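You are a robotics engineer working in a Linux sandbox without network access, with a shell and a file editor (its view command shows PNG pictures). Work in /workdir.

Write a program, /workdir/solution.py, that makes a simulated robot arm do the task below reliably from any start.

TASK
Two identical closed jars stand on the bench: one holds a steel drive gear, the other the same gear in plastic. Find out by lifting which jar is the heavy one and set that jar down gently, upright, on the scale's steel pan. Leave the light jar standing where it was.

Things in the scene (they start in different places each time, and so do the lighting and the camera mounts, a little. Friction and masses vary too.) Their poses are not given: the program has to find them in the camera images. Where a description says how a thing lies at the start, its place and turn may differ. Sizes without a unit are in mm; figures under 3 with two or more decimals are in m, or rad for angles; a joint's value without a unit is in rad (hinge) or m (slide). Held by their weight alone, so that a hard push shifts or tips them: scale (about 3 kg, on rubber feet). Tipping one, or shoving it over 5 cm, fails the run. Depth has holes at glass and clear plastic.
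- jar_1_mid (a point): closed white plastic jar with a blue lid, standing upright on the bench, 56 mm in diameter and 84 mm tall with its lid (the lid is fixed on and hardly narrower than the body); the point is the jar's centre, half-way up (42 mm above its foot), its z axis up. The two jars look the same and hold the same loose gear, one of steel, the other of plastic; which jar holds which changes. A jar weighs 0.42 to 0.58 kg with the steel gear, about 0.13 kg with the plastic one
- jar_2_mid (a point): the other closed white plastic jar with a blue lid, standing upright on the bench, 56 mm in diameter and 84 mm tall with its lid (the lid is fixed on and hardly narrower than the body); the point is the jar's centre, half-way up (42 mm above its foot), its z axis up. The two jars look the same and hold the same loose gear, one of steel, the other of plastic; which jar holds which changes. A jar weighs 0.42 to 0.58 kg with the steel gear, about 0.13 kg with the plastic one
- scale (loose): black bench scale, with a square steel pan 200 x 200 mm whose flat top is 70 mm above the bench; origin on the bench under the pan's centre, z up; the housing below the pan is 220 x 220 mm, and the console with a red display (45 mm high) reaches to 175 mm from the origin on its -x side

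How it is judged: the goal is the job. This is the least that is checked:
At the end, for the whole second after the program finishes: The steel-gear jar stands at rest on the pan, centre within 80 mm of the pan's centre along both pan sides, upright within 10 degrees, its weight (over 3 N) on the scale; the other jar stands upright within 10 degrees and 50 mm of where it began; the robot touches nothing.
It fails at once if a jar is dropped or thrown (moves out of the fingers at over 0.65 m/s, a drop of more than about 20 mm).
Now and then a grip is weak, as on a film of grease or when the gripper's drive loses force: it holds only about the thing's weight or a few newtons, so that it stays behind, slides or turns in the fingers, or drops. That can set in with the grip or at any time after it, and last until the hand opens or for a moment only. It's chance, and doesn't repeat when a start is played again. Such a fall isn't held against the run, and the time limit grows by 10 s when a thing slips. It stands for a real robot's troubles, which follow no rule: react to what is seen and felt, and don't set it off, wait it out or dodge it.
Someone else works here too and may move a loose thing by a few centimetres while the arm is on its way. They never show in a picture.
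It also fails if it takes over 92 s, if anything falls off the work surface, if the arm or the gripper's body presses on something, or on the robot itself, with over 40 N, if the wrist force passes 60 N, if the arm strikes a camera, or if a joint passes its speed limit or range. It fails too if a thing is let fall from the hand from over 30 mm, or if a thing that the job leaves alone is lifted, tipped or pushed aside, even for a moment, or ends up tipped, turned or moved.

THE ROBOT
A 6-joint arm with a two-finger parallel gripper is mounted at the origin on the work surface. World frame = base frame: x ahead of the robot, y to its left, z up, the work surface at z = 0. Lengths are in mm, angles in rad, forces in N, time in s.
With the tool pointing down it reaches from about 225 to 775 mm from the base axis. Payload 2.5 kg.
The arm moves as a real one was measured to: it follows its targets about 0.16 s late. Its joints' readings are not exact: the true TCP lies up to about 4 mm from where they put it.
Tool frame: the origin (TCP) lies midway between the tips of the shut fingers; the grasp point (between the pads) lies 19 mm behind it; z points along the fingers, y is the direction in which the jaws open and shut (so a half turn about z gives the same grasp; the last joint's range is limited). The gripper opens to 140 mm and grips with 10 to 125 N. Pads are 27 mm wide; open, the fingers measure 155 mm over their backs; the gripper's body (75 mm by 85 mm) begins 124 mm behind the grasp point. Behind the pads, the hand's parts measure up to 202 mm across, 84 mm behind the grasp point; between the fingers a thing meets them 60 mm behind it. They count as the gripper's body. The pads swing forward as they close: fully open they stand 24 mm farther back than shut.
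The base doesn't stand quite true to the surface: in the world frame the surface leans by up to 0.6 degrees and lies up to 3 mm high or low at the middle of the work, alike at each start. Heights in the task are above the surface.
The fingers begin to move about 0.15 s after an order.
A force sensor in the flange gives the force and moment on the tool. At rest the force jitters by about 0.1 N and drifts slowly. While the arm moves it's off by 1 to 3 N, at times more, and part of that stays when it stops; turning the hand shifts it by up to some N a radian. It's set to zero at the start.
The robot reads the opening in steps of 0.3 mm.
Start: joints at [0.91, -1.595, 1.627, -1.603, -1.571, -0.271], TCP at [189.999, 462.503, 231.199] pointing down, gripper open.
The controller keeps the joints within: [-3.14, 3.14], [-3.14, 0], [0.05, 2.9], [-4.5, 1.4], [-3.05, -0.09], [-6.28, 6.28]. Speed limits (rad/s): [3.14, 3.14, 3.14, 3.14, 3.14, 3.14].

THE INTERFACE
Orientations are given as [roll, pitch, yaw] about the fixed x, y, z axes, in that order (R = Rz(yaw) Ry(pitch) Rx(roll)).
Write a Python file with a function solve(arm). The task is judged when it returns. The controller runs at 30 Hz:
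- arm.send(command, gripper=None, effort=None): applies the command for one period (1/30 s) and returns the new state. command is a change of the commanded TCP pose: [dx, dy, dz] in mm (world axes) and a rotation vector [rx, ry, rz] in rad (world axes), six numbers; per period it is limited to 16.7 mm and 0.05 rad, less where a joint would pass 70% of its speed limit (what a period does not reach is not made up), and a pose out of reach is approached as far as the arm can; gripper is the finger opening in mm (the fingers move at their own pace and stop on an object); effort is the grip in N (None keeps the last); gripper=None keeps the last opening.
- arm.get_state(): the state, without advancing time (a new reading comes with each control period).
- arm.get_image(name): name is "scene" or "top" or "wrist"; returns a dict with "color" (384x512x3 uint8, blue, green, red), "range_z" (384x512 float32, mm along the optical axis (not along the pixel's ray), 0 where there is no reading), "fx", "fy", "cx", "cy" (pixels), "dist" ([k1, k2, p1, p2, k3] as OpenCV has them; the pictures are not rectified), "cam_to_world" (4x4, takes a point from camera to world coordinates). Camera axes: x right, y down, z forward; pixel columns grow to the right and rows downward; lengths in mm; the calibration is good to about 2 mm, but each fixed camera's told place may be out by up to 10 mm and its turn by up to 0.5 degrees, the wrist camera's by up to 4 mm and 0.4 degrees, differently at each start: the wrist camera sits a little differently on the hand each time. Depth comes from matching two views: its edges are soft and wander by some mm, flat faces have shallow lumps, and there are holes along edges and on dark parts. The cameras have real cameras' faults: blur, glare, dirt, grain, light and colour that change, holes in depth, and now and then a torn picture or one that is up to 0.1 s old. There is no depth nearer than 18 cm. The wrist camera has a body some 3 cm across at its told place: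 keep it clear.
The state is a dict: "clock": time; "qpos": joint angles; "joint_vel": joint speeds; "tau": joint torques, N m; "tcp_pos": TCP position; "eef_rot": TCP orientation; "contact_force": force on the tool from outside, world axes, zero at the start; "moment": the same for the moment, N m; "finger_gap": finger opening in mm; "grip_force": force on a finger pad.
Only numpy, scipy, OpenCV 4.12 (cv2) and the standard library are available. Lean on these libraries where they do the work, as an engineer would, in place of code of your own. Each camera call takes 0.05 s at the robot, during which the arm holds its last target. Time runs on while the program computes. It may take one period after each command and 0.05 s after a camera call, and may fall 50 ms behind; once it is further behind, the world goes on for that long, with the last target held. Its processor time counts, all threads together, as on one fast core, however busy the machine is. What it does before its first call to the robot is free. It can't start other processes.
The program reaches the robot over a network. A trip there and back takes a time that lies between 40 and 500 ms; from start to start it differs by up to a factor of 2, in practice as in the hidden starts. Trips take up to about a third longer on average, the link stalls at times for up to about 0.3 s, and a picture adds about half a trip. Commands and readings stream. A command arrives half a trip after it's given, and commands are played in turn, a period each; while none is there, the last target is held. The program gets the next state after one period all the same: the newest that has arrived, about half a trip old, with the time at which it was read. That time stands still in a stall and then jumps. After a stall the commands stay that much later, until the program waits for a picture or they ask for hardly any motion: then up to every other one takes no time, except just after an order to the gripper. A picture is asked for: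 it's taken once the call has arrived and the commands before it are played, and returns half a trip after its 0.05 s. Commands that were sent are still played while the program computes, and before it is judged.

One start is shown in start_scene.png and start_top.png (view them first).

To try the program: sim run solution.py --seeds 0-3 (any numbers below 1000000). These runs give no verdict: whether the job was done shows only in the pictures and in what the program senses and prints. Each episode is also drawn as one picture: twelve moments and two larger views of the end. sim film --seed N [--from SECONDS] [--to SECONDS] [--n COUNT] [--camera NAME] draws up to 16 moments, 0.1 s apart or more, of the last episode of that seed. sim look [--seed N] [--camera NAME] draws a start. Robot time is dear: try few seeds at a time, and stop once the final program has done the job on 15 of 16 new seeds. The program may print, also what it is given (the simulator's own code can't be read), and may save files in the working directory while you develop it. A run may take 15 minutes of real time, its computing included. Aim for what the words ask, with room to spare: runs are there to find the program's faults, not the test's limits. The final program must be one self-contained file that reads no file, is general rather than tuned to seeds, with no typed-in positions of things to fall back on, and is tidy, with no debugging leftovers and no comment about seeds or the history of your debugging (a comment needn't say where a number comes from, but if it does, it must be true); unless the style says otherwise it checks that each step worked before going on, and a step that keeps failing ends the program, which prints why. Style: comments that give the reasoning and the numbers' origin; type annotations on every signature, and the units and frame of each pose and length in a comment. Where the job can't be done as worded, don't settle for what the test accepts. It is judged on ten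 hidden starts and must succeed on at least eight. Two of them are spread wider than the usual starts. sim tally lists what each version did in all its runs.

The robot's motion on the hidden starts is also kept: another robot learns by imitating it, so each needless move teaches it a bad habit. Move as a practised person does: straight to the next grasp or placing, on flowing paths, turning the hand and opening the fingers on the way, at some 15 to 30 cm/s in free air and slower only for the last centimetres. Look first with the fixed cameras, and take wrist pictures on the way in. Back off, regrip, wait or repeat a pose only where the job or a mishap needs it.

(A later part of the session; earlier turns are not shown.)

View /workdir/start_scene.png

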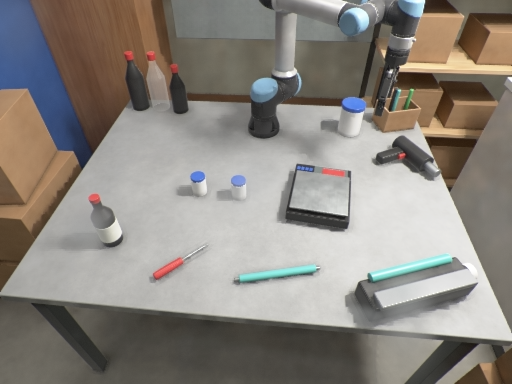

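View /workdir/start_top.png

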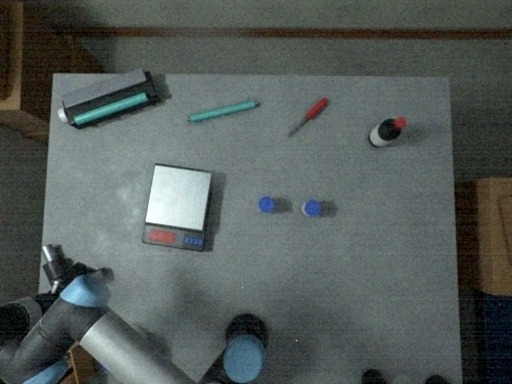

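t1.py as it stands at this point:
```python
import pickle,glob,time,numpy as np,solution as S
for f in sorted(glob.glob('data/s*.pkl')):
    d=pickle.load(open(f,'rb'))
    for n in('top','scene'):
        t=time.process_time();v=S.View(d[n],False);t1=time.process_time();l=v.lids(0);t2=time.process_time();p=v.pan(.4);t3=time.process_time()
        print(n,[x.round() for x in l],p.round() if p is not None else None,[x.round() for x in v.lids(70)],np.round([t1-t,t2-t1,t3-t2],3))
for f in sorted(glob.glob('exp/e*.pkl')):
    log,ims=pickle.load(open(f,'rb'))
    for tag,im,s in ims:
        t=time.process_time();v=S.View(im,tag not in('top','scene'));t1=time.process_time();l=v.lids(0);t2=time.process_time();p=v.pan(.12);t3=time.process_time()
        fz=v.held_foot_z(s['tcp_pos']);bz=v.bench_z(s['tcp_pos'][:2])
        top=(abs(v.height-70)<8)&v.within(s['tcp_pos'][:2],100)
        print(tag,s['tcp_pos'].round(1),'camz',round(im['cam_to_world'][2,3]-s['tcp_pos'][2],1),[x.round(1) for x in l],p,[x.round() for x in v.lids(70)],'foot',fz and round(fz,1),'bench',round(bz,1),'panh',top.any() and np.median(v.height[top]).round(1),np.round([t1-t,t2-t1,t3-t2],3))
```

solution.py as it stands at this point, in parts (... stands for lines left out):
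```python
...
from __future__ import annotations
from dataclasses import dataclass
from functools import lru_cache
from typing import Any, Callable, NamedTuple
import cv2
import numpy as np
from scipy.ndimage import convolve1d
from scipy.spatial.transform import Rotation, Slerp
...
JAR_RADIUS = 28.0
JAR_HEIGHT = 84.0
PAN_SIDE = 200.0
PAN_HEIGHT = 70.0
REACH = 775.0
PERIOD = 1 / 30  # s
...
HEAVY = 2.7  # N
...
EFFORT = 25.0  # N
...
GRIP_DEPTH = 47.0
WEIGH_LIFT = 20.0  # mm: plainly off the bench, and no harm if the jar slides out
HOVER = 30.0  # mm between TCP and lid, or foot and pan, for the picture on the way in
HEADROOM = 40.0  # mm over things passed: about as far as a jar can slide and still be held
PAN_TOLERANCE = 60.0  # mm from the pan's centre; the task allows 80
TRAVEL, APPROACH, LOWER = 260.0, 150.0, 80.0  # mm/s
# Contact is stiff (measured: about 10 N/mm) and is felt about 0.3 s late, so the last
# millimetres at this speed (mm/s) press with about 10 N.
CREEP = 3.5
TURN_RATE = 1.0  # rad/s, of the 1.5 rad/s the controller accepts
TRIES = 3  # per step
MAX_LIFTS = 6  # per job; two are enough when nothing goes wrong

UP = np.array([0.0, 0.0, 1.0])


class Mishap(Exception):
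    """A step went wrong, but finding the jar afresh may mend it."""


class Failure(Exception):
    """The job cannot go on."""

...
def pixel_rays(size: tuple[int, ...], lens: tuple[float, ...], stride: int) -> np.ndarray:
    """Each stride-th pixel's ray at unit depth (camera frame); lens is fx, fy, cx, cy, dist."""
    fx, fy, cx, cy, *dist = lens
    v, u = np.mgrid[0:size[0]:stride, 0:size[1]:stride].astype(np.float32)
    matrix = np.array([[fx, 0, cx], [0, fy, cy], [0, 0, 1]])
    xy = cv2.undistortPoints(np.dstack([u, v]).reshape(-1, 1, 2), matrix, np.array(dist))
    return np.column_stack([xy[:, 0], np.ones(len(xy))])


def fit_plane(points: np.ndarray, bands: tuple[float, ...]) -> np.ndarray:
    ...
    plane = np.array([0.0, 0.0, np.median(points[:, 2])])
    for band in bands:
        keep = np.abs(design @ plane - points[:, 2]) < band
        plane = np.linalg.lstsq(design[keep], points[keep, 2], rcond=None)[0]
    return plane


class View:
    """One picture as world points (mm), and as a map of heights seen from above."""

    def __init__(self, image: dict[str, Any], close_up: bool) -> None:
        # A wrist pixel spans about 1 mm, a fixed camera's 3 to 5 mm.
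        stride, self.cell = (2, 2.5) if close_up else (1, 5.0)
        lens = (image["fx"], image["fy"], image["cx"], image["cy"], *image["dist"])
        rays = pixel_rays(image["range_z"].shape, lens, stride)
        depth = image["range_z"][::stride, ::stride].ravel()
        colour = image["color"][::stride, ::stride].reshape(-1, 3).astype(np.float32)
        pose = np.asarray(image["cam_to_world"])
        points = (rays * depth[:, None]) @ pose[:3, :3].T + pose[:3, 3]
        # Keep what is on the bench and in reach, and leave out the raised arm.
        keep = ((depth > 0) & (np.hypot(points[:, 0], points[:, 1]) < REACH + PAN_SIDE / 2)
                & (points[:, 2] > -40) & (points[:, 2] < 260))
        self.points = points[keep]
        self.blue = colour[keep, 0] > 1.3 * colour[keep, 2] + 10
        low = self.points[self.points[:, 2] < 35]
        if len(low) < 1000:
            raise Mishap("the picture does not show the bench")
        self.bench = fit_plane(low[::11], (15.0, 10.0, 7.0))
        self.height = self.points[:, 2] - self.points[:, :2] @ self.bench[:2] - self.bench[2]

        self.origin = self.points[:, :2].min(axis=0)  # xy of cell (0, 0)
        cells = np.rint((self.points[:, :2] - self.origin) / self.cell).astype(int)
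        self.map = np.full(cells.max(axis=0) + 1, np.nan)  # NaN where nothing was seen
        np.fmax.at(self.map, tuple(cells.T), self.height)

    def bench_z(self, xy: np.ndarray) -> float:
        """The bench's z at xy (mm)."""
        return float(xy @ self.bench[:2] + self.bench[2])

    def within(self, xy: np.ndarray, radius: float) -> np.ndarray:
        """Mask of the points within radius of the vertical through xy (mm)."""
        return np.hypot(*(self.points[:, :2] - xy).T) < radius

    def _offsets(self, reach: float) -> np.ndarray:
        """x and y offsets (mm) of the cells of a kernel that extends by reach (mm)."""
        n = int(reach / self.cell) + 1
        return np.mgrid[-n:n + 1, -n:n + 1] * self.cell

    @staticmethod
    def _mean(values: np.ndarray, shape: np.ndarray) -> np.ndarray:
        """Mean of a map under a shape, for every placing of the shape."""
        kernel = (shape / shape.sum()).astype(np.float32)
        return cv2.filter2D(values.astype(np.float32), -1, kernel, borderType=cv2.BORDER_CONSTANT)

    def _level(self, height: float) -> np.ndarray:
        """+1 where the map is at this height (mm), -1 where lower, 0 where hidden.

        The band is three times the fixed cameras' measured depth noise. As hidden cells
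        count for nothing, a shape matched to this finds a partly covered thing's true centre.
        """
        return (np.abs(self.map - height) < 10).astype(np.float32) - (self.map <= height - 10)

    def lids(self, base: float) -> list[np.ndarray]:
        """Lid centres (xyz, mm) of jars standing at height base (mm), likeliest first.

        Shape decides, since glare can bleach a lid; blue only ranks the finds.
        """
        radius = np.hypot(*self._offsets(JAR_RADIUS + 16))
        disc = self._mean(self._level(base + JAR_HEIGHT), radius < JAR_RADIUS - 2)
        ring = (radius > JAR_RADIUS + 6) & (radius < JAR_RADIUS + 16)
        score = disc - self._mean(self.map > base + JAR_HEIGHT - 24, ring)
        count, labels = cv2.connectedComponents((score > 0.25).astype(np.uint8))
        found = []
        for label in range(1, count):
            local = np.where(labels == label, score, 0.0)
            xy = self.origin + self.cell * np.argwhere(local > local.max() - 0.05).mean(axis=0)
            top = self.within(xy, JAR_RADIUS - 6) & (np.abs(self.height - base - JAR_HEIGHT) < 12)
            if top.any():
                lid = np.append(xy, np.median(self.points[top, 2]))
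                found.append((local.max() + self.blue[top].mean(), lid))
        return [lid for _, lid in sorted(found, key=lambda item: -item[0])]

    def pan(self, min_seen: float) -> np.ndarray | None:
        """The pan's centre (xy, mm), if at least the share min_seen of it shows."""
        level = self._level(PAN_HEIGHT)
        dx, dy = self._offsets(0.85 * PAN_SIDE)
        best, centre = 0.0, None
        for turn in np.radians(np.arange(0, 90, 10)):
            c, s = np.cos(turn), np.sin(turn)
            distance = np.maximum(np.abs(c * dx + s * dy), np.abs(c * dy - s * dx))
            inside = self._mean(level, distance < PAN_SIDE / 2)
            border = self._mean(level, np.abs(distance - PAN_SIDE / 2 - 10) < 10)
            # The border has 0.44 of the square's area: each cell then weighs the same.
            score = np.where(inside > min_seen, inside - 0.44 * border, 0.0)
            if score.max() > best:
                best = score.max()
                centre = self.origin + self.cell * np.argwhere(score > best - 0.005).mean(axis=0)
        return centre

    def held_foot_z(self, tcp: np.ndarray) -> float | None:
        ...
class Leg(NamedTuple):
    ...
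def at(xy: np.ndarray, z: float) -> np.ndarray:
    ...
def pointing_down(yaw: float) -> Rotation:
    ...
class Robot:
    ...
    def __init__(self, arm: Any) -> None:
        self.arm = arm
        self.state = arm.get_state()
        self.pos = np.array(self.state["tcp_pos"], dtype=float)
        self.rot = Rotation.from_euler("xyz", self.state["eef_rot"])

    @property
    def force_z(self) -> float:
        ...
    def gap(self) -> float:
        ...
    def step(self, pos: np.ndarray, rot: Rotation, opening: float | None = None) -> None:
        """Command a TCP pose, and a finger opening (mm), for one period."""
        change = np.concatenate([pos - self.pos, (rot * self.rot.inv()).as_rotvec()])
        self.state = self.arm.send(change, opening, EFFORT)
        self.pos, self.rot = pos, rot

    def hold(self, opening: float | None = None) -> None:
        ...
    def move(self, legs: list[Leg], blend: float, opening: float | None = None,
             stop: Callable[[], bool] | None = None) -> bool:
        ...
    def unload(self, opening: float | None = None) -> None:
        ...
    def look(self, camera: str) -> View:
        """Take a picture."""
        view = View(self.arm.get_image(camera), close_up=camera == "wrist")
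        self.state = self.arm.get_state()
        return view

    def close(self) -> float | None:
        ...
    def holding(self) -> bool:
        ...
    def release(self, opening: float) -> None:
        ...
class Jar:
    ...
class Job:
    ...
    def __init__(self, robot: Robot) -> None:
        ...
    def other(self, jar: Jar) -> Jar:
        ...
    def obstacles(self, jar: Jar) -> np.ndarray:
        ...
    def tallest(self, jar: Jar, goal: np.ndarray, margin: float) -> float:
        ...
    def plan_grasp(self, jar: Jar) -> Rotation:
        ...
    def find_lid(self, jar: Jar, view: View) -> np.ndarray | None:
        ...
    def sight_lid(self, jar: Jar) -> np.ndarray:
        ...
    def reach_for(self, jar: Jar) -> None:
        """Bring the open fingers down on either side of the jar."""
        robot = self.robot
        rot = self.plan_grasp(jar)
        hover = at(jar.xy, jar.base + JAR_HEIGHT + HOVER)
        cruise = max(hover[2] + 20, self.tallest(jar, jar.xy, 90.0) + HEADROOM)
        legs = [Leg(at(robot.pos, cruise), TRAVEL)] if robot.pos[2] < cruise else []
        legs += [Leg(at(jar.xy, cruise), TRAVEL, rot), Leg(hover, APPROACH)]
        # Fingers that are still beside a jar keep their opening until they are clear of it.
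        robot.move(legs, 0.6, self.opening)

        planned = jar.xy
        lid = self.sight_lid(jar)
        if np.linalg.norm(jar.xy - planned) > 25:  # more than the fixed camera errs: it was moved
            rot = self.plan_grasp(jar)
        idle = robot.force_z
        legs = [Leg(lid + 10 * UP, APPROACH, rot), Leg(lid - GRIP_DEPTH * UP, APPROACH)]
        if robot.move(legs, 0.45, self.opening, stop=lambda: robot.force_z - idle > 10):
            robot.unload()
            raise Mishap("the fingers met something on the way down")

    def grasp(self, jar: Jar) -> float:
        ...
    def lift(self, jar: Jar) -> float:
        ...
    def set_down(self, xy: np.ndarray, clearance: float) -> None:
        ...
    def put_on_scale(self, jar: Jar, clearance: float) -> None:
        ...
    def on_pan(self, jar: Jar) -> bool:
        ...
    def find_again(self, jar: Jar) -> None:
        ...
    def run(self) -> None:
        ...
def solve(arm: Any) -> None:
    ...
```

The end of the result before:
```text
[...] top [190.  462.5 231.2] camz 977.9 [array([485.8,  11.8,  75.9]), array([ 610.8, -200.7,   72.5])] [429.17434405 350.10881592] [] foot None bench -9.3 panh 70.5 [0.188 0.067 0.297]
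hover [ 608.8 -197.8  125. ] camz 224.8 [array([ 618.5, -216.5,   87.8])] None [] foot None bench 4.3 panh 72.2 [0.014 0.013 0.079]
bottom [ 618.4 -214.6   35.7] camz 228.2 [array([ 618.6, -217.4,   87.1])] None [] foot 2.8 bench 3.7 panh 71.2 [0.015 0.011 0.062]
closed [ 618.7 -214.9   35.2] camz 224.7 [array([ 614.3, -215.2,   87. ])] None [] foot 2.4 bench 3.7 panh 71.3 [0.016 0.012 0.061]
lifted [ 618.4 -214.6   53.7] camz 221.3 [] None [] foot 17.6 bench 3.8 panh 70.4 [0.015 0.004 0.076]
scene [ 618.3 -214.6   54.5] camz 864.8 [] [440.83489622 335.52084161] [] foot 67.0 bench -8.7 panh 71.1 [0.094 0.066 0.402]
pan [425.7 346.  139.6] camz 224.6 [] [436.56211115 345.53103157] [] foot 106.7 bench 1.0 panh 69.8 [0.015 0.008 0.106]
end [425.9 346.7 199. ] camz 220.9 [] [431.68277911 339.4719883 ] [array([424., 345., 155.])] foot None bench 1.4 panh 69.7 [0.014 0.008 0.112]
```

```bash
cd /workdir; python3 - <<'E'
import re
s=open('solution.py').read()
def rep(a,b):
    global s
    assert s.count(a)==1,a
    s=s.replace(a,b)
rep('''UP = np.array([0.0, 0.0, 1.0])
''','''UP = np.array([0.0, 0.0, 1.0])

cv2.setNumThreads(1)  # all threads' time is charged, so more of them gain nothing
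''')
rep('''    return np.column_stack([xy[:, 0], np.ones(len(xy))])''','''    return np.column_stack([xy[:, 0], np.ones(len(xy), np.float32)])''')
rep('''        colour = image["color"][::stride, ::stride].reshape(-1, 3).astype(np.float32)
        pose = np.asarray(image["cam_to_world"])
        points = (rays * depth[:, None]) @ pose[:3, :3].T + pose[:3, 3]
''','''        colour = image["color"][::stride, ::stride].reshape(-1, 3)
        pose = np.asarray(image["cam_to_world"])
        points = cv2.transform((rays * depth[:, None])[None], pose[:3])[0]
''')
rep('''        self.height = self.points[:, 2] - self.points[:, :2] @ self.bench[:2] - self.bench[2]
''','''        x, y, z = self.points.T
        self.height = z - (self.bench[0] * x + self.bench[1] * y + self.bench[2])
''')
rep('''        self.origin = self.points[:, :2].min(axis=0)  # xy of cell (0, 0)
        cells = np.rint((self.points[:, :2] - self.origin) / self.cell).astype(int)
        self.map = np.full(cells.max(axis=0) + 1, np.nan)  # NaN where nothing was seen
        np.fmax.at(self.map, tuple(cells.T), self.height)
''','''        self.origin = np.array([x.min(), y.min()], dtype=float)  # xy of cell (0, 0)
        row, column = (np.rint((v - v.min()) / self.cell).astype(int) for v in (x, y))
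        self.map = np.full((row.max() + 1, column.max() + 1), np.nan)  # NaN: not seen
        np.fmax.at(self.map.ravel(), row * self.map.shape[1] + column, self.height)
''')
a=s.index('    def _offsets'); b=s.index('    def _level')
s=s[:a]+s[b:]
rep('''class View:''','''def kernel_offsets(reach: float, cell: float) -> np.ndarray:
    """x and y offsets of the cells of a kernel that extends by reach; all in mm."""
    n = int(reach / cell) + 1
    return np.mgrid[-n:n + 1, -n:n + 1] * cell


def mean_under(values: np.ndarray, shape: np.ndarray) -> np.ndarray:
    """Mean of a map under a shape (a mask), for every placing of the shape."""
    kernel = (shape / shape.sum()).astype(np.float32)
    return cv2.filter2D(values.astype(np.float32), -1, kernel, borderType=cv2.BORDER_CONSTANT)


class View:''')
s=s.replace('self._mean(','mean_under(')
rep('self._offsets(JAR_RADIUS + 16)','kernel_offsets(JAR_RADIUS + 16, self.cell)')
rep('''        level = self._level(PAN_HEIGHT)
        dx, dy = self._offsets(0.85 * PAN_SIDE)
''','''        cell = 2 * self.cell  # fine enough for so large a thing, and much quicker
        level = cv2.pyrDown(self._level(PAN_HEIGHT))
        dx, dy = kernel_offsets(0.85 * PAN_SIDE, cell)
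''')
rep('np.arange(0, 90, 10)','np.arange(0, 90, 7.5)')
rep('centre = self.origin + self.cell * np.argwhere(score > best','centre = self.origin + cell * np.argwhere(score > best')
rep('''        self.rot = Rotation.from_euler("xyz", self.state["eef_rot"])
''','''        self.rot = Rotation.from_euler("xyz", self.state["eef_rot"])
        self.ordered: float | None = None  # the finger opening last ordered, mm
''')
rep('''        self.state = self.arm.send(change, opening, EFFORT)
''','''        if opening is None or opening == self.ordered:
            self.state = self.arm.send(change)
        else:
            self.state = self.arm.send(change, opening, EFFORT)
            self.ordered = opening
''')
rep('''        """Take a picture."""
''','''        """Take a picture."""
        if camera == "wrist":
            for _ in range(3):  # the arm lags by 0.16 s, and a picture may be 0.1 s old
                self.hold()
''')
rep('''        # Fingers that are still beside a jar keep their opening until they are clear of it.
        robot.move(legs, 0.6, self.opening)
''','''        robot.move(legs, 0.6)
''')
open('solution.py','w').write(s)
E
OPENBLAS_NUM_THREADS=1 python3 t1.py | cut -c1-250
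cat > mkdev.sh <<'E'
cat solution.py > dev.py
cat >> dev.py <<'X'

import pickle, os, time
_solve = solve
class Rec:
    def __init__(s, arm): s.a=arm; s.log=[]; s.ims=[]
    def get_state(s): return s.a.get_state()
    def send(s,c,g=None,e=None):
        r=s.a.send(c,g,e); s.log.append((np.array(c),g,r)); return r
    def get_image(s,n):
        r=s.a.get_image(n); s.ims.append((n,r,s.a.get_state())); return r
def solve(arm):
    r=Rec(arm)
    try: _solve(r)
    finally:
        name=f"rec/{abs(r.ims[0][1]['cam_to_world'][0,3]):.2f}.pkl"; print(name)
        pickle.dump((r.log,r.ims),open(name,'wb'))
X
E
mkdir -p rec; sh mkdev.sh; sim run dev.py --seeds 2-7
```

```text
top [array([ 594., -228.,   86.]), array([597.,  57.,  85.])] [512. 252.] [] [0.085 0.03  0.062]
scene [array([ 587., -228.,   96.]), array([582.,  60.,  96.])] [500. 262.] [] [0.059 0.035 0.083]
top [array([486.,  12.,  76.]), array([ 611., -201.,   73.])] [426. 352.] [] [0.033 0.029 0.06 ]
scene [array([ 624., -210.,   73.]), array([497.,   1.,  73.])] [437. 333.] [array([  7., 408., 138.])] [0.021 0.035 0.079]
top [array([ 572., -231.,   70.]), array([ 569., -141.,   71.])] [497. 309.] [] [0.026 0.028 0.062]
scene [array([ 576., -234.,   86.]), array([ 573., -144.,   87.])] [489. 304.] [array([ -8., 409., 156.]), array([  4., 389., 156.])] [0.02  0.034 0.082]
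top [array([ 361., -253.,   89.]), array([555., -94.,  88.])] [393. 262.] [] [0.032 0.029 0.062]
scene [array([557., -89.,  78.]), array([ 362., -246.,   81.])] [389. 271.] [] [0.02  0.035 0.082]
top [array([ 485., -258.,   89.]), array([603.,  34.,  88.])] [600. 222.] [] [0.027 0.028 0.061]
scene [array([595.,  40.,  74.]), array([ 470., -258.,   69.])] [587. 227.] [array([ 677., -458.,  143.])] [0.02  0.035 0.083]
top [array([ 462., -287.,   75.]), array([ 475., -148.,   73.])] [521. 397.] [array([ 676., -463.,  147.])] [0.026 0.028 0.062]
scene [array([ 474., -294.,   91.]), array([ 482., -149.,   86.])] [522. 391.] [] [0.021 0.035 0.082]
top [array([ 511., -338.,   87.]), array([561.,  33.,  83.])] [516. 252.] [array([ 721., -446.,  160.])] [0.027 0.029 0.062]
scene [array([ 521., -335.,   84.]), array([570.,  31.,  84.])] [525. 253.] [array([ 10., 383., 150.])] [0.02  0.035 0.081]
top [array([ 619., -358.,   83.]), array([592., -11.,  79.])] [474. 177.] [] [0.026 0.029 0.062]
scene [array([579.,  -1.,  79.]), array([ 606., -349.,   76.])] [457. 192.] [array([ -8., 405., 148.]), array([ 697., -498.,  150.])] [0.02  0.035 0.083]
top [190.  462.5 231.2] camz 987.7 [array([ 485.4, -258.5,   89.4]), array([602.9,  34. ,  87.8])] [600.3921051  221.54608154] [] foot None bench 1.5 panh 65.5 [0.039 0.028 0.061]
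hover [ 485.3 -255.9  125. ] camz 224.8 [array([ 477.9, -264.7,   83.9])] None [] foot None bench -0.3 panh 73.1 [0.02  0.013 0.064]
bottom [ 478.4 -263.3   35.4] camz 228.5 [array([ 477.4, -265.9,   83.9])] None [] foot -0.3 bench -0.4 panh 70.6 [0.011 0.01  0.057]
closed [ 478.5 -263.5   35.3] camz 224.6 [array([ 477. , -264. ,   83.9])] None [] foot -0.5 bench -0.4 panh 70.9 [0.01  0.01  0.058]
lifted [ 478.2 -263.1   54.1] camz 221.1 [] None [] foot 14.8 bench -0.3 panh 70.1 [0.01  0.007 0.059]
scene [ 478.1 -263.1   54.5] camz 888.6 [array([593.2,  38.4,  73. ])] [580.72515869 235.94024658] [] foot None bench -11.5 panh 69.7 [0.024 0.029 0.079]
pan [595.2 224.6 139.4] camz 224.6 [] [612.30215454 221.07240391] [] foot 103.6 bench -2.1 panh 70.3 [0.009 0.011 0.068]
end [595.7 225.  199.5] camz 220.6 [] [609.0806427  214.53367424] [array([598., 222., 152.])] foot None bench -2.3 panh 70.3 [0.008 0.011 0.068]
top [190.  462.5 231.2] camz 977.9 [array([485.8,  11.8,  75.9]), array([ 610.8, -200.7,   72.5])] [425.84101868 351.7755127 ] [] foot None bench -9.3 panh 70.5 [0.026 0.028 0.061]
hover [ 608.8 -197.8  125. ] camz 224.8 [array([ 618.5, -216.5,   87.8])] None [] foot None bench 4.3 panh 72.2 [0.01  0.013 0.062]
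bottom [ 618.4 -214.6   35.7] camz 228.2 [array([ 618.6, -217.4,   87.1])] None [] foot 2.8 bench 3.7 panh 71.2 [0.01  0.009 0.051]
closed [ 618.7 -214.9   35.2] camz 224.7 [array([ 614.3, -215.2,   87. ])] None [] foot 2.4 bench 3.7 panh 71.3 [0.01  0.009 0.055]
lifted [ 618.4 -214.6   53.7] camz 221.3 [] None [] foot 17.6 bench 3.8 panh 70.4 [0.01  0.007 0.057]
scene [ 618.3 -214.6   54.5] camz 864.8 [] [435.83483887 330.52081299] [] foot 67.0 bench -8.7 panh 71.1 [0.02  0.025 0.083]
pan [425.7 346.  139.6] camz 224.6 [] [440.62458801 344.28101349] [] foot 106.7 bench 1.0 panh 69.8 [0.009 0.012 0.077]
end [425.9 346.7 199. ] camz 220.9 [] [433.76610947 334.88867188] [array([424., 345., 155.])] foot None bench 1.4 panh 69.7 [0.009 0.013 0.083]
seed 2: ran (24.07 s)
  peaks (forces smoothed over 0.04 s; joint_speed as a share of its limit): {'wrist_N': 12.43, 'joint_speed': 0.25}; upsets: ['scale was moved 19 mm at 4.9 s']
  printed:
    DBG t=7.2 clearance 15.4 w 1.99 ptp 0.35 grip 28.3
    The jar at [601.  23.] mm weighs 2.0 N.
    DBG landed True dz -1.5
    DBG t=15.5 clearance 14.5 w 4.55 ptp 0.49 grip 28.9
    The jar at [ 478. -266.] mm weighs 4.6 N.
    DBG pan [600. 222.] -> [612. 222.]
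    DBG landed True dz -0.3
    DBG t=22.6 off 2.4
    Done: the heavy jar stands on the pan.
    rec/398.76.pkl
seed 3: ran (16.06 s, 0.07 s of it while the program computed)
  peaks (forces smoothed over 0.04 s; joint_speed as a share of its limit): {'wrist_N': 11.02, 'joint_speed': 0.2}; upsets: ['scale was moved 25 mm at 1.4 s']
  printed:
    DBG t=7.7 clearance 17.7 w 6.22 ptp 0.39 grip 25.6
    The jar at [557. -93.] mm weighs 6.2 N.
    DBG pan [393. 262.] -> [381. 317.]
    DBG landed True dz 0.2
    DBG t=14.6 off 0.6
    Done: the heavy jar stands on the pan.
    rec/411.33.pkl
seed 4: ran (22.76 s)
  peaks (forces smoothed over 0.04 s; joint_speed as a share of its limit): {'wrist_N': 9.52, 'joint_speed': 0.27}
  printed:
    DBG t=7.4 clearance 18.2 w 1.57 ptp 0.57 grip 25.2
    The jar at [ 578. -143.] mm weighs 1.6 N.
    DBG landed True dz -1.5
    DBG t=14.6 clearance 17.8 w 6.15 ptp 0.30 grip 25.6
    The jar at [ 581. -235.] mm weighs 6.1 N.
    DBG pan [497. 309.] -> [502. 325.]
    DBG landed True dz 0.8
    DBG t=21.4 off 0.4
    Done: the heavy jar stands on the pan.
    rec/385.74.pkl
seed 5: ran (16.07 s)
  peaks (forces smoothed over 0.04 s; joint_speed as a share of its limit): {'wrist_N': 6.81, 'joint_speed': 0.23}
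  printed:
    DBG t=7.5 clearance 15.7 w 5.78 ptp 0.40 grip 25.6
    The jar at [ 478. -143.] mm weighs 5.8 N.
    DBG pan [521. 397.] -> [536. 413.]
    DBG landed True dz 0.1
    DBG t=14.6 off 0.9
    Done: the heavy jar stands on the pan.
    rec/395.94.pkl
seed 6: ran (13.77 s)
  peaks (forces smoothed over 0.04 s; joint_speed as a share of its limit): {'wrist_N': 6.78, 'joint_speed': 0.19}
  printed:
    DBG t=6.7 clearance 17.3 w 6.25 ptp 0.49 grip 25.6
    The jar at [567.  28.] mm weighs 6.2 N.
    DBG pan [516. 252.] -> [527. 270.]
    DBG landed True dz 0.4
    DBG t=12.4 off 0.7
    Done: the heavy jar stands on the pan.
    rec/421.31.pkl
seed 7: ran (28.09 s)
  peaks (forces smoothed over 0.04 s; joint_speed as a share of its limit): {'wrist_N': 12.76, 'joint_speed': 0.28}
  printed:
    DBG t=7.2 clearance 17.5 w 1.45 ptp 0.34 grip 25.1
    The jar at [592.  -9.] mm weighs 1.4 N.
    DBG landed True dz -2.2
    DBG t=15.9 clearance -0.8 w 0.50 ptp 0.20 grip 5.7
    The jar slips in the fingers: gripping again.
    DBG t=19.1 clearance 17.1 w 6.91 ptp 0.62 grip 25.6
    The jar at [ 617. -358.] mm weighs 6.9 N.
    DBG pan [474. 177.] -> [470. 193.]
    DBG landed True dz -0.9
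    DBG t=26.7 off 0.9
    Done: the heavy jar stands on the pan.
    rec/379.72.pkl
seed 2 drawn, picture: /workdir/pics/film_16_2.png
seed 3 drawn, picture: /workdir/pics/film_16_3.png
seed 4 drawn, picture: /workdir/pics/film_16_4.png
seed 5 drawn, picture: /workdir/pics/film_16_5.png
seed 6 drawn, picture: /workdir/pics/film_16_6.png
seed 7 drawn, picture: /workdir/pics/film_16_7.png
6 run
```

```bash
cd /workdir; python3 -c "import matplotlib; print(matplotlib.__version__)"; cat > f1.py <<'E'
import pickle,sys,numpy as np
for f in sys.argv[1:]:
    log,ims=pickle.load(open(f,'rb'))
    ev=[(s['clock'],'',g,s) for c,g,s in log]+[(s['clock'],'PIC '+n+f" camz {r['cam_to_world'][2,3]-224.7:.1f}",None,s) for n,r,s in ims]
    ev.sort(key=lambda e:e[0])
    t0=[e[0] for e in ev if e[2]==0.0]
    print(f)
    for t in t0[:1]:
      for e in ev:
        if t-1.0<e[0]<t+2.4:
            s=e[3];print(f"{e[0]:.2f} z {s['tcp_pos'][2]:.1f} F {s['contact_force'].round(2)} gap {s['finger_gap']:.1f} {s['grip_force']:.0f} tau {s['tau'][1:4].round(2)}",e[1],e[2] if e[2] is not None else '')
E
python3 f1.py rec/398.76.pkl rec/421.31.pkl
```

View /workdir/pics/film_16_4.png

```text
rec/398.76.pkl
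4.41 z 110.7 F [0.46 0.4  1.2 ] gap 119.9 0 tau [-33.06 -20.24  -2.78]  
4.44 z 108.9 F [0.3  0.47 1.13] gap 119.9 0 tau [-32.7  -19.82  -2.74]  
4.47 z 106.5 F [-0.01  0.44  1.34] gap 119.9 0 tau [-32.94 -20.36  -2.66]  
4.52 z 102.9 F [-0.71 -0.04  2.11] gap 119.9 0 tau [-33.57 -20.88  -2.75]  
4.55 z 99.6 F [ 0.29 -0.09  0.8 ] gap 119.9 0 tau [-33.29 -20.64  -2.73]  
4.58 z 96.9 F [0.09 0.6  1.28] gap 119.9 0 tau [-33.37 -20.75  -2.71]  
4.62 z 91.9 F [ 0.51 -0.81  1.46] gap 119.9 0 tau [-33.79 -21.17  -2.69]  
4.65 z 87.6 F [ 0.16 -1.44  0.97] gap 119.9 0 tau [-34.17 -21.47  -2.67]  
4.67 z 84.2 F [ 0.26 -0.85  1.39] gap 119.9 0 tau [-34.67 -21.66  -2.66]  
4.72 z 78.4 F [ 0.79 -0.55  1.24] gap 119.9 0 tau [-34.69 -21.82  -2.65]  
4.75 z 73.6 F [ 0.   -0.28  0.03] gap 119.9 0 tau [-35.09 -21.99  -2.63]  
4.78 z 68.8 F [ 0.34 -0.18  0.19] gap 119.9 0 tau [-35.58 -22.23  -2.62]  
4.82 z 64.1 F [0.86 0.63 0.3 ] gap 119.9 0 tau [-36.2  -22.56  -2.6 ]  
4.85 z 59.4 F [ 0.51  0.01 -0.59] gap 119.9 0 tau [-36.89 -22.92  -2.57]  
4.88 z 55.1 F [ 1.22 -0.87  0.54] gap 119.9 0 tau [-37.63 -23.3   -2.55]  
4.92 z 51.1 F [-0.03 -0.76 -0.67] gap 119.9 0 tau [-38.28 -23.59  -2.53]  
5.37 z 36.0 F [-0.5  -0.18  0.45] gap 119.9 0 tau [-36.56 -21.22  -2.62] PIC wrist camz 36.7 
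5.39 z 36.0 F [-0.43 -0.45  0.54] gap 119.9 0 tau [-36.54 -21.21  -2.62]  0.0
5.43 z 36.0 F [-0.4  -0.06  0.89] gap 119.9 0 tau [-36.53 -21.18  -2.62]  
5.47 z 35.9 F [-0.38 -0.2   0.85] gap 119.9 0 tau [-36.51 -21.18  -2.62]  
5.50 z 35.9 F [-0.56 -0.38  0.55] gap 119.9 0 tau [-36.51 -21.17  -2.62]  
5.53 z 35.9 F [-0.51 -0.2   0.86] gap 119.9 0 tau [-36.5  -21.16  -2.61]  
5.56 z 35.9 F [-0.51 -0.14  0.97] gap 119.9 0 tau [-36.5  -21.16  -2.62]  
5.58 z 35.9 F [-0.67 -0.12  1.08] gap 119.9 0 tau [-36.49 -21.16  -2.62]  
5.62 z 35.9 F [-0.38 -0.36  0.7 ] gap 119.9 0 tau [-36.49 -21.15  -2.62]  
5.67 z 35.9 F [-0.45 -0.51  0.68] gap 119.9 0 tau [-36.5  -21.16  -2.62]  
5.70 z 35.9 F [-0.37 -0.35  0.99] gap 119.9 0 tau [-36.49 -21.15  -2.62]  
5.72 z 35.9 F [-0.41 -0.19  0.88] gap 119.9 0 tau [-36.5  -21.15  -2.63]  
5.77 z 35.9 F [-0.5  -0.47  0.91] gap 119.9 0 tau [-36.49 -21.16  -2.63]  
5.79 z 35.9 F [-0.45 -0.12  0.39] gap 117.6 0 tau [-36.32 -21.03  -2.59]  
5.83 z 35.9 F [-0.4  -0.24  0.75] gap 108.0 0 tau [-36.48 -21.16  -2.62]  
5.87 z 35.9 F [-0.49 -0.27  0.59] gap 99.7 0 tau [-36.51 -21.17  -2.63]  
5.90 z 35.9 F [-0.56  0.02  0.62] gap 91.4 0 tau [-36.51 -21.16  -2.62]  
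5.93 z 35.9 F [-0.52 -0.14  0.77] gap 83.1 0 tau [-36.51 -21.17  -2.63]  
5.97 z 35.9 F [-0.54 -0.38  0.67] gap 74.9 0 tau [-36.5  -21.16  -2.62]  
6.00 z 35.9 F [-0.35 -0.11  0.58] gap 66.3 0 tau [-36.5  -21.16  -2.63]  
6.03 z 35.9 F [-3.71  1.16  0.15] gap 58.0 0 tau [-35.93 -21.08  -3.3 ]  
6.07 z 36.2 F [-0.66  0.    1.63] gap 54.6 25 tau [-29.16 -17.66  -2.02]  
6.10 z 36.2 F [0.15 0.23 2.26] gap 54.6 25 tau [-34.92 -20.12  -2.27]  
6.12 z 36.2 F [0.21 0.11 2.58] gap 54.6 25 tau [-35.04 -20.01  -2.25]  
6.17 z 36.2 F [0.1  0.13 2.6 ] gap 54.6 25 tau [-35.07 -20.    -2.26]  
6.20 z 36.2 F [0.42 0.28 2.57] gap 54.6 25 tau [-35.07 -20.    -2.26]  
6.23 z 36.2 F [ 1.17 -0.68  1.5 ] gap 54.1 26 tau [-35.2  -20.07  -2.16]  
6.26 z 36.1 F [ 0.17 -0.69  1.47] gap 54.1 24 tau [-36.61 -21.17  -2.64]  
6.29 z 36.1 F [-0.44 -0.24  1.91] gap 54.1 24 tau [-35.58 -20.59  -2.49]  
6.33 z 36.1 F [-0.02 -0.59  1.5 ] gap 54.1 24 tau [-35.57 -20.56  -2.5 ]  
6.36 z 36.1 F [-0.05 -0.64  0.67] gap 54.1 22 tau [-35.59 -20.58  -2.51]  
6.40 z 36.0 F [-0.2  -0.57  0.67] gap 54.4 16 tau [-36.28 -21.    -2.52]  
6.43 z 36.0 F [ 0.42 -0.62  0.13] gap 54.4 15 tau [-36.77 -21.32  -2.48]  
6.47 z 36.1 F [-0.2  -0.24 -1.34] gap 54.4 15 tau [-38.06 -22.36  -2.7 ]  
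6.50 z 36.4 F [-0.51 -0.85 -2.06] gap 54.4 15 tau [-39.01 -23.16  -2.66]  
6.53 z 36.8 F [-0.19 -0.92 -2.11] gap 54.4 15 tau [-39.29 -23.41  -2.65]  
6.57 z 38.0 F [ 0.2  -0.12 -2.2 ] gap 54.4 14 tau [-39.33 -23.5   -2.64]  
6.59 z 39.0 F [-0.11 -0.19 -1.99] gap 54.4 14 tau [-39.09 -23.36  -2.66]  
6.63 z 41.2 F [-0.58 -0.6  -1.76] gap 53.9 28 tau [-38.51 -23.05  -2.71]  
7.08 z 55.7 F [ 0.03 -0.27 -1.52] gap 53.9 28 tau [-36.66 -22.06  -2.74] PIC wrist camz 54.4 
7.11 z 55.7 F [-0.22 -0.45 -1.24] gap 53.9 28 tau [-36.7  -22.1   -2.73]  
7.14 z 55.7 F [ 0.08 -0.18 -1.23] gap 53.9 28 tau [-36.74 -22.15  -2.76]  
7.17 z 55.8 F [-0.13  0.05 -1.39] gap 53.9 28 tau [-36.77 -22.17  -2.76]  
7.20 z 55.8 F [-0.37 -0.53 -1.17] gap 53.9 28 tau [-36.78 -22.17  -2.75]  
7.24 z 55.8 F [-0.4  -0.44 -1.23] gap 53.9 28 tau [-36.78 -22.17  -2.75]  
7.28 z 55.8 F [-0.37 -0.41 -0.81] gap 53.9 28 tau [-36.78 -22.18  -2.74]  
7.31 z 55.8 F [-0.37 -0.05 -1.07] gap 53.9 28 tau [-36.78 -22.19  -2.75]  
7.34 z 55.8 F [-0.9  -0.19 -1.55] gap 53.9 28 tau [-36.79 -22.19  -2.75]  
7.38 z 55.8 F [-0.51 -0.19 -1.44] gap 53.9 28 tau [-36.79 -22.19  -2.74]  
7.40 z 55.8 F [-0.65 -0.34 -1.13] gap 53.9 28 tau [-36.79 -22.18  -2.75]  
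7.44 z 55.8 F [-0.53 -0.26 -1.19] gap 53.9 28 tau [-36.79 -22.19  -2.74]  
7.47 z 55.8 F [-0.83 -0.31 -1.21] gap 53.9 28 tau [-36.78 -22.2   -2.75]  
7.51 z 55.8 F [-0.43 -0.21 -1.51] gap 53.9 28 tau [-36.79 -22.19  -2.74]  
7.53 z 55.8 F [-0.25 -0.13 -1.05] gap 53.9 28 tau [-36.79 -22.19  -2.75]  
7.58 z 55.8 F [-0.33 -0.12 -1.36] gap 53.9 28 tau [-36.66 -22.07  -2.76]  
7.60 z 55.8 F [-0.58 -0.06 -1.08] gap 53.9 28 tau [-36.51 -21.93  -2.76]  
7.63 z 55.7 F [-0.54 -0.3  -1.49] gap 53.9 28 tau [-36.21 -21.67  -2.78]  
7.67 z 55.4 F [-0.09 -0.66 -1.4 ] gap 53.9 28 tau [-35.76 -21.28  -2.8 ]  
7.71 z 54.9 F [-0.23 -0.44 -1.73] gap 53.9 28 tau [-35.45 -21.    -2.8 ]  
7.74 z 54.2 F [ 0.08 -0.35 -1.1 ] gap 53.9 28 tau [-35.3  -20.87  -2.81]  
7.78 z 53.2 F [-0.31  0.76 -1.4 ] gap 53.9 28 tau [-35.42 -20.95  -2.8 ]  
rec/421.31.pkl
4.11 z 113.1 F [-0.4  -0.25  0.82] gap 123.8 0 tau [-28.67 -21.45  -2.73]  
4.14 z 112.3 F [-0.44  0.14  0.97] gap 120.4 0 tau [-28.29 -21.12  -2.77]  
4.17 z 111.0 F [-0.56  0.49  0.55] gap 119.9 0 tau [-27.87 -20.64  -2.76]  
4.21 z 109.3 F [-0.7   0.3   1.48] gap 119.9 0 tau [-27.83 -20.31  -2.76]  
4.23 z 107.5 F [-0.11  0.22  1.16] gap 119.9 0 tau [-28.15 -20.58  -2.77]  
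4.28 z 104.0 F [-0.46  0.73  1.08] gap 119.9 0 tau [-28.53 -19.96  -2.74]  
4.31 z 100.7 F [-0.44  0.72  1.12] gap 119.9 0 tau [-29.21 -20.04  -2.72]  
4.34 z 96.9 F [0.02 0.85 0.72] gap 119.9 0 tau [-29.98 -20.27  -2.7 ]  
4.37 z 93.8 F [0.5  0.75 0.29] gap 119.9 0 tau [-30.51 -20.46  -2.7 ]  
4.41 z 88.3 F [-0.45  0.38  0.67] gap 119.9 0 tau [-31.16 -20.78  -2.68]  
4.44 z 83.7 F [-1.17  0.34  0.45] gap 119.9 0 tau [-31.48 -21.03  -2.66]  
4.47 z 78.9 F [-0.19 -0.79  0.13] gap 119.9 0 tau [-31.73 -21.31  -2.65]  
4.50 z 75.3 F [ 0.04 -0.75  0.61] gap 119.9 0 tau [-31.95 -21.55  -2.64]  
4.54 z 69.3 F [-0.44  0.11  1.19] gap 119.9 0 tau [-32.47 -22.    -2.61]  
4.58 z 64.6 F [-0.84 -0.95  0.64] gap 119.9 0 tau [-33.02 -22.42  -2.58]  
4.60 z 61.2 F [-0.92 -0.65  0.48] gap 119.9 0 tau [-33.52 -22.75  -2.56]  
4.64 z 55.9 F [ 0.12  0.22 -0.45] gap 119.9 0 tau [-34.35 -23.2   -2.53]  
4.67 z 53.1 F [-0.34 -0.41  0.76] gap 119.9 0 tau [-34.8  -23.43  -2.51]  
5.04 z 38.9 F [-0.86  0.17  0.09] gap 119.9 0 tau [-33.05 -21.11  -2.61] PIC wrist camz 40.2 
5.08 z 38.9 F [-0.69 -0.16  0.25] gap 119.9 0 tau [-32.99 -21.05  -2.61]  0.0
5.11 z 38.8 F [-0.7  -0.19  0.13] gap 119.9 0 tau [-32.95 -21.02  -2.62]  
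5.13 z 38.8 F [-0.81 -0.23  0.26] gap 119.9 0 tau [-32.93 -20.99  -2.61]  
5.17 z 38.8 F [-0.72 -0.39  0.36] gap 119.9 0 tau [-32.91 -20.98  -2.62]  
5.21 z 38.8 F [-0.73 -0.1   0.23] gap 119.9 0 tau [-32.9  -20.97  -2.61]  
5.23 z 38.8 F [-0.84 -0.01  0.06] gap 119.9 0 tau [-32.89 -20.96  -2.62]  
5.28 z 38.8 F [-0.67 -0.43  0.33] gap 119.9 0 tau [-32.88 -20.95  -2.62]  
5.31 z 38.8 F [-0.74 -0.14  0.35] gap 119.9 0 tau [-32.89 -20.96  -2.62]  
5.33 z 38.8 F [-1.3  -0.08  0.32] gap 119.9 0 tau [-32.88 -20.95  -2.62]  
5.37 z 38.8 F [-0.91 -0.23  0.63] gap 119.9 0 tau [-32.88 -20.95  -2.62]  
5.39 z 38.8 F [-1.08 -0.14  0.2 ] gap 119.9 0 tau [-32.88 -20.94  -2.63]  
5.44 z 38.8 F [-0.7   0.12  0.22] gap 112.1 0 tau [-32.84 -20.91  -2.62]  
5.47 z 38.8 F [-0.7   0.01  0.21] gap 103.9 0 tau [-32.89 -20.97  -2.62]  
5.51 z 38.8 F [-1.1  -0.33  0.12] gap 95.6 0 tau [-32.89 -20.97  -2.63]  
5.54 z 38.8 F [-0.83 -0.09  0.29] gap 87.3 0 tau [-32.89 -20.96  -2.62]  
5.57 z 38.8 F [-0.99 -0.28  0.1 ] gap 81.1 0 tau [-32.89 -20.96  -2.63]  
5.61 z 38.8 F [-1.09 -0.16  0.38] gap 70.7 0 tau [-32.89 -20.96  -2.62]  
5.63 z 38.8 F [-0.54  0.03  0.31] gap 64.2 0 tau [-32.89 -20.95  -2.63]  
5.67 z 38.8 F [-3.19  1.62 20.18] gap 54.9 24 tau [-31.02 -20.33  -2.45]  
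5.71 z 39.0 F [-1.61  0.37  2.69] gap 54.6 26 tau [-32.15 -19.98  -2.6 ]  
5.73 z 39.0 F [-1.44  0.21  3.61] gap 54.6 26 tau [-31.3  -19.94  -2.48]  
5.77 z 39.0 F [-1.31  0.23  3.63] gap 54.6 26 tau [-31.19 -19.93  -2.5 ]  
5.81 z 39.0 F [-1.45  0.05  3.32] gap 54.6 26 tau [-31.21 -19.92  -2.51]  
5.84 z 39.0 F [-1.34  0.32  3.53] gap 54.6 26 tau [-31.21 -19.92  -2.51]  
5.88 z 39.0 F [-1.19  0.21  3.77] gap 54.6 26 tau [-31.21 -19.92  -2.5 ]  
5.90 z 39.0 F [-1.42  0.37  3.26] gap 54.6 26 tau [-31.21 -19.91  -2.5 ]  
5.93 z 39.0 F [-1.14  0.2   3.61] gap 54.6 26 tau [-31.24 -19.94  -2.49]  
5.97 z 39.0 F [-1.11  0.39  2.68] gap 54.6 26 tau [-31.66 -20.21  -2.44]  
5.99 z 39.0 F [-0.61  0.54  1.48] gap 54.6 25 tau [-32.19 -20.5   -2.38]  
6.04 z 39.1 F [ 0.22  0.11 -4.1 ] gap 54.6 25 tau [-35.86 -23.06  -2.59]  
6.07 z 39.3 F [-0.68  0.29 -5.69] gap 54.6 26 tau [-37.91 -25.03  -3.13]  
6.11 z 40.0 F [-1.31  0.22 -5.66] gap 54.6 26 tau [-38.57 -25.73  -3.18]  
6.13 z 40.8 F [-0.21  0.29 -5.39] gap 54.6 26 tau [-38.29 -25.48  -3.13]  
6.17 z 42.3 F [-0.04 -0.34 -6.13] gap 54.6 26 tau [-37.7  -25.03  -3.1 ]  
6.20 z 44.2 F [-0.54  0.22 -5.33] gap 54.6 26 tau [-37.01 -24.57  -3.11]  
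6.23 z 46.3 F [-0.71  0.66 -5.14] gap 54.6 26 tau [-36.23 -24.03  -3.13]  
6.62 z 58.1 F [-0.32 -0.01 -6.02] gap 54.6 26 tau [-35.2  -23.7   -3.15] PIC wrist camz 56.0 
6.65 z 58.1 F [-0.66 -0.3  -6.35] gap 54.6 26 tau [-35.25 -23.74  -3.14]  
6.68 z 58.2 F [-0.42 -0.14 -5.99] gap 54.6 26 tau [-35.29 -23.76  -3.14]  
6.72 z 58.2 F [-0.62 -0.03 -6.06] gap 54.6 26 tau [-35.34 -23.83  -3.16]  
6.74 z 58.2 F [-0.35 -0.14 -5.87] gap 54.6 26 tau [-35.34 -23.83  -3.15]  
6.78 z 58.2 F [-0.59  0.27 -5.97] gap 54.6 26 tau [-35.35 -23.83  -3.14]  
6.82 z 58.2 F [-0.35 -0.07 -6.18] gap 54.6 26 tau [-35.35 -23.84  -3.14]  
6.84 z 58.2 F [-0.44 -0.09 -6.22] gap 54.6 26 tau [-35.36 -23.84  -3.14]  
6.88 z 58.3 F [-0.53  0.32 -6.  ] gap 54.6 26 tau [-35.36 -23.84  -3.14]  
6.91 z 58.3 F [-0.57 -0.09 -6.2 ] gap 54.6 26 tau [-35.36 -23.84  -3.14]  
6.94 z 58.3 F [-0.26  0.04 -6.2 ] gap 54.6 26 tau [-35.36 -23.84  -3.14]  
6.98 z 58.2 F [-0.54  0.12 -6.09] gap 54.6 26 tau [-35.36 -23.85  -3.14]  
7.01 z 58.2 F [-0.7   0.04 -5.97] gap 54.6 26 tau [-35.37 -23.86  -3.14]  
7.05 z 58.3 F [-0.36  0.23 -6.35] gap 54.6 26 tau [-35.44 -23.93  -3.14]  
7.08 z 58.3 F [-0.56 -0.03 -6.26] gap 54.6 26 tau [-35.56 -24.03  -3.12]  
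7.12 z 58.4 F [-0.42  0.45 -6.23] gap 54.6 26 tau [-35.92 -24.38  -3.12]  
7.15 z 58.5 F [-0.31 -0.21 -6.18] gap 54.6 26 tau [-36.42 -24.84  -3.08]  
7.18 z 58.9 F [ 0.16 -0.37 -6.25] gap 54.6 26 tau [-36.94 -25.33  -3.03]  
7.21 z 59.4 F [-0.49 -0.63 -6.31] gap 54.6 26 tau [-37.39 -25.8   -3.03]  
7.24 z 60.5 F [-0.65  0.15 -6.73] gap 54.6 26 tau [-38.01 -26.46  -3.01]  
7.28 z 62.5 F [ 0.19 -0.54 -6.47] gap 54.6 26 tau [-38.65 -27.26  -2.99]  
7.32 z 65.0 F [-0.82  0.99 -5.98] gap 54.6 26 tau [-38.97 -27.8   -2.99]  
7.35 z 68.1 F [-1.03 -0.33 -6.56] gap 54.6 26 tau [-39.05 -28.22  -2.97]  
7.38 z 72.1 F [ 0.14 -0.2  -6.54] gap 54.6 26 tau [-38.9  -28.47  -2.98]  
7.41 z 75.6 F [-0.07 -0.18 -6.01] gap 54.6 26 tau [-38.61 -28.53  -2.98]  
7.45 z 82.5 F [-0.98  0.08 -6.64] gap 54.6 26 tau [-37.84 -28.29  -3.01]  
Traceback (most recent call last):
  File "<string>", line 1, in <module>
    import matplotlib; print(matplotlib.__version__)
    ^^^^^^^^^^^^^^^^^
ModuleNotFoundError: No module named 'matplotlib'
```

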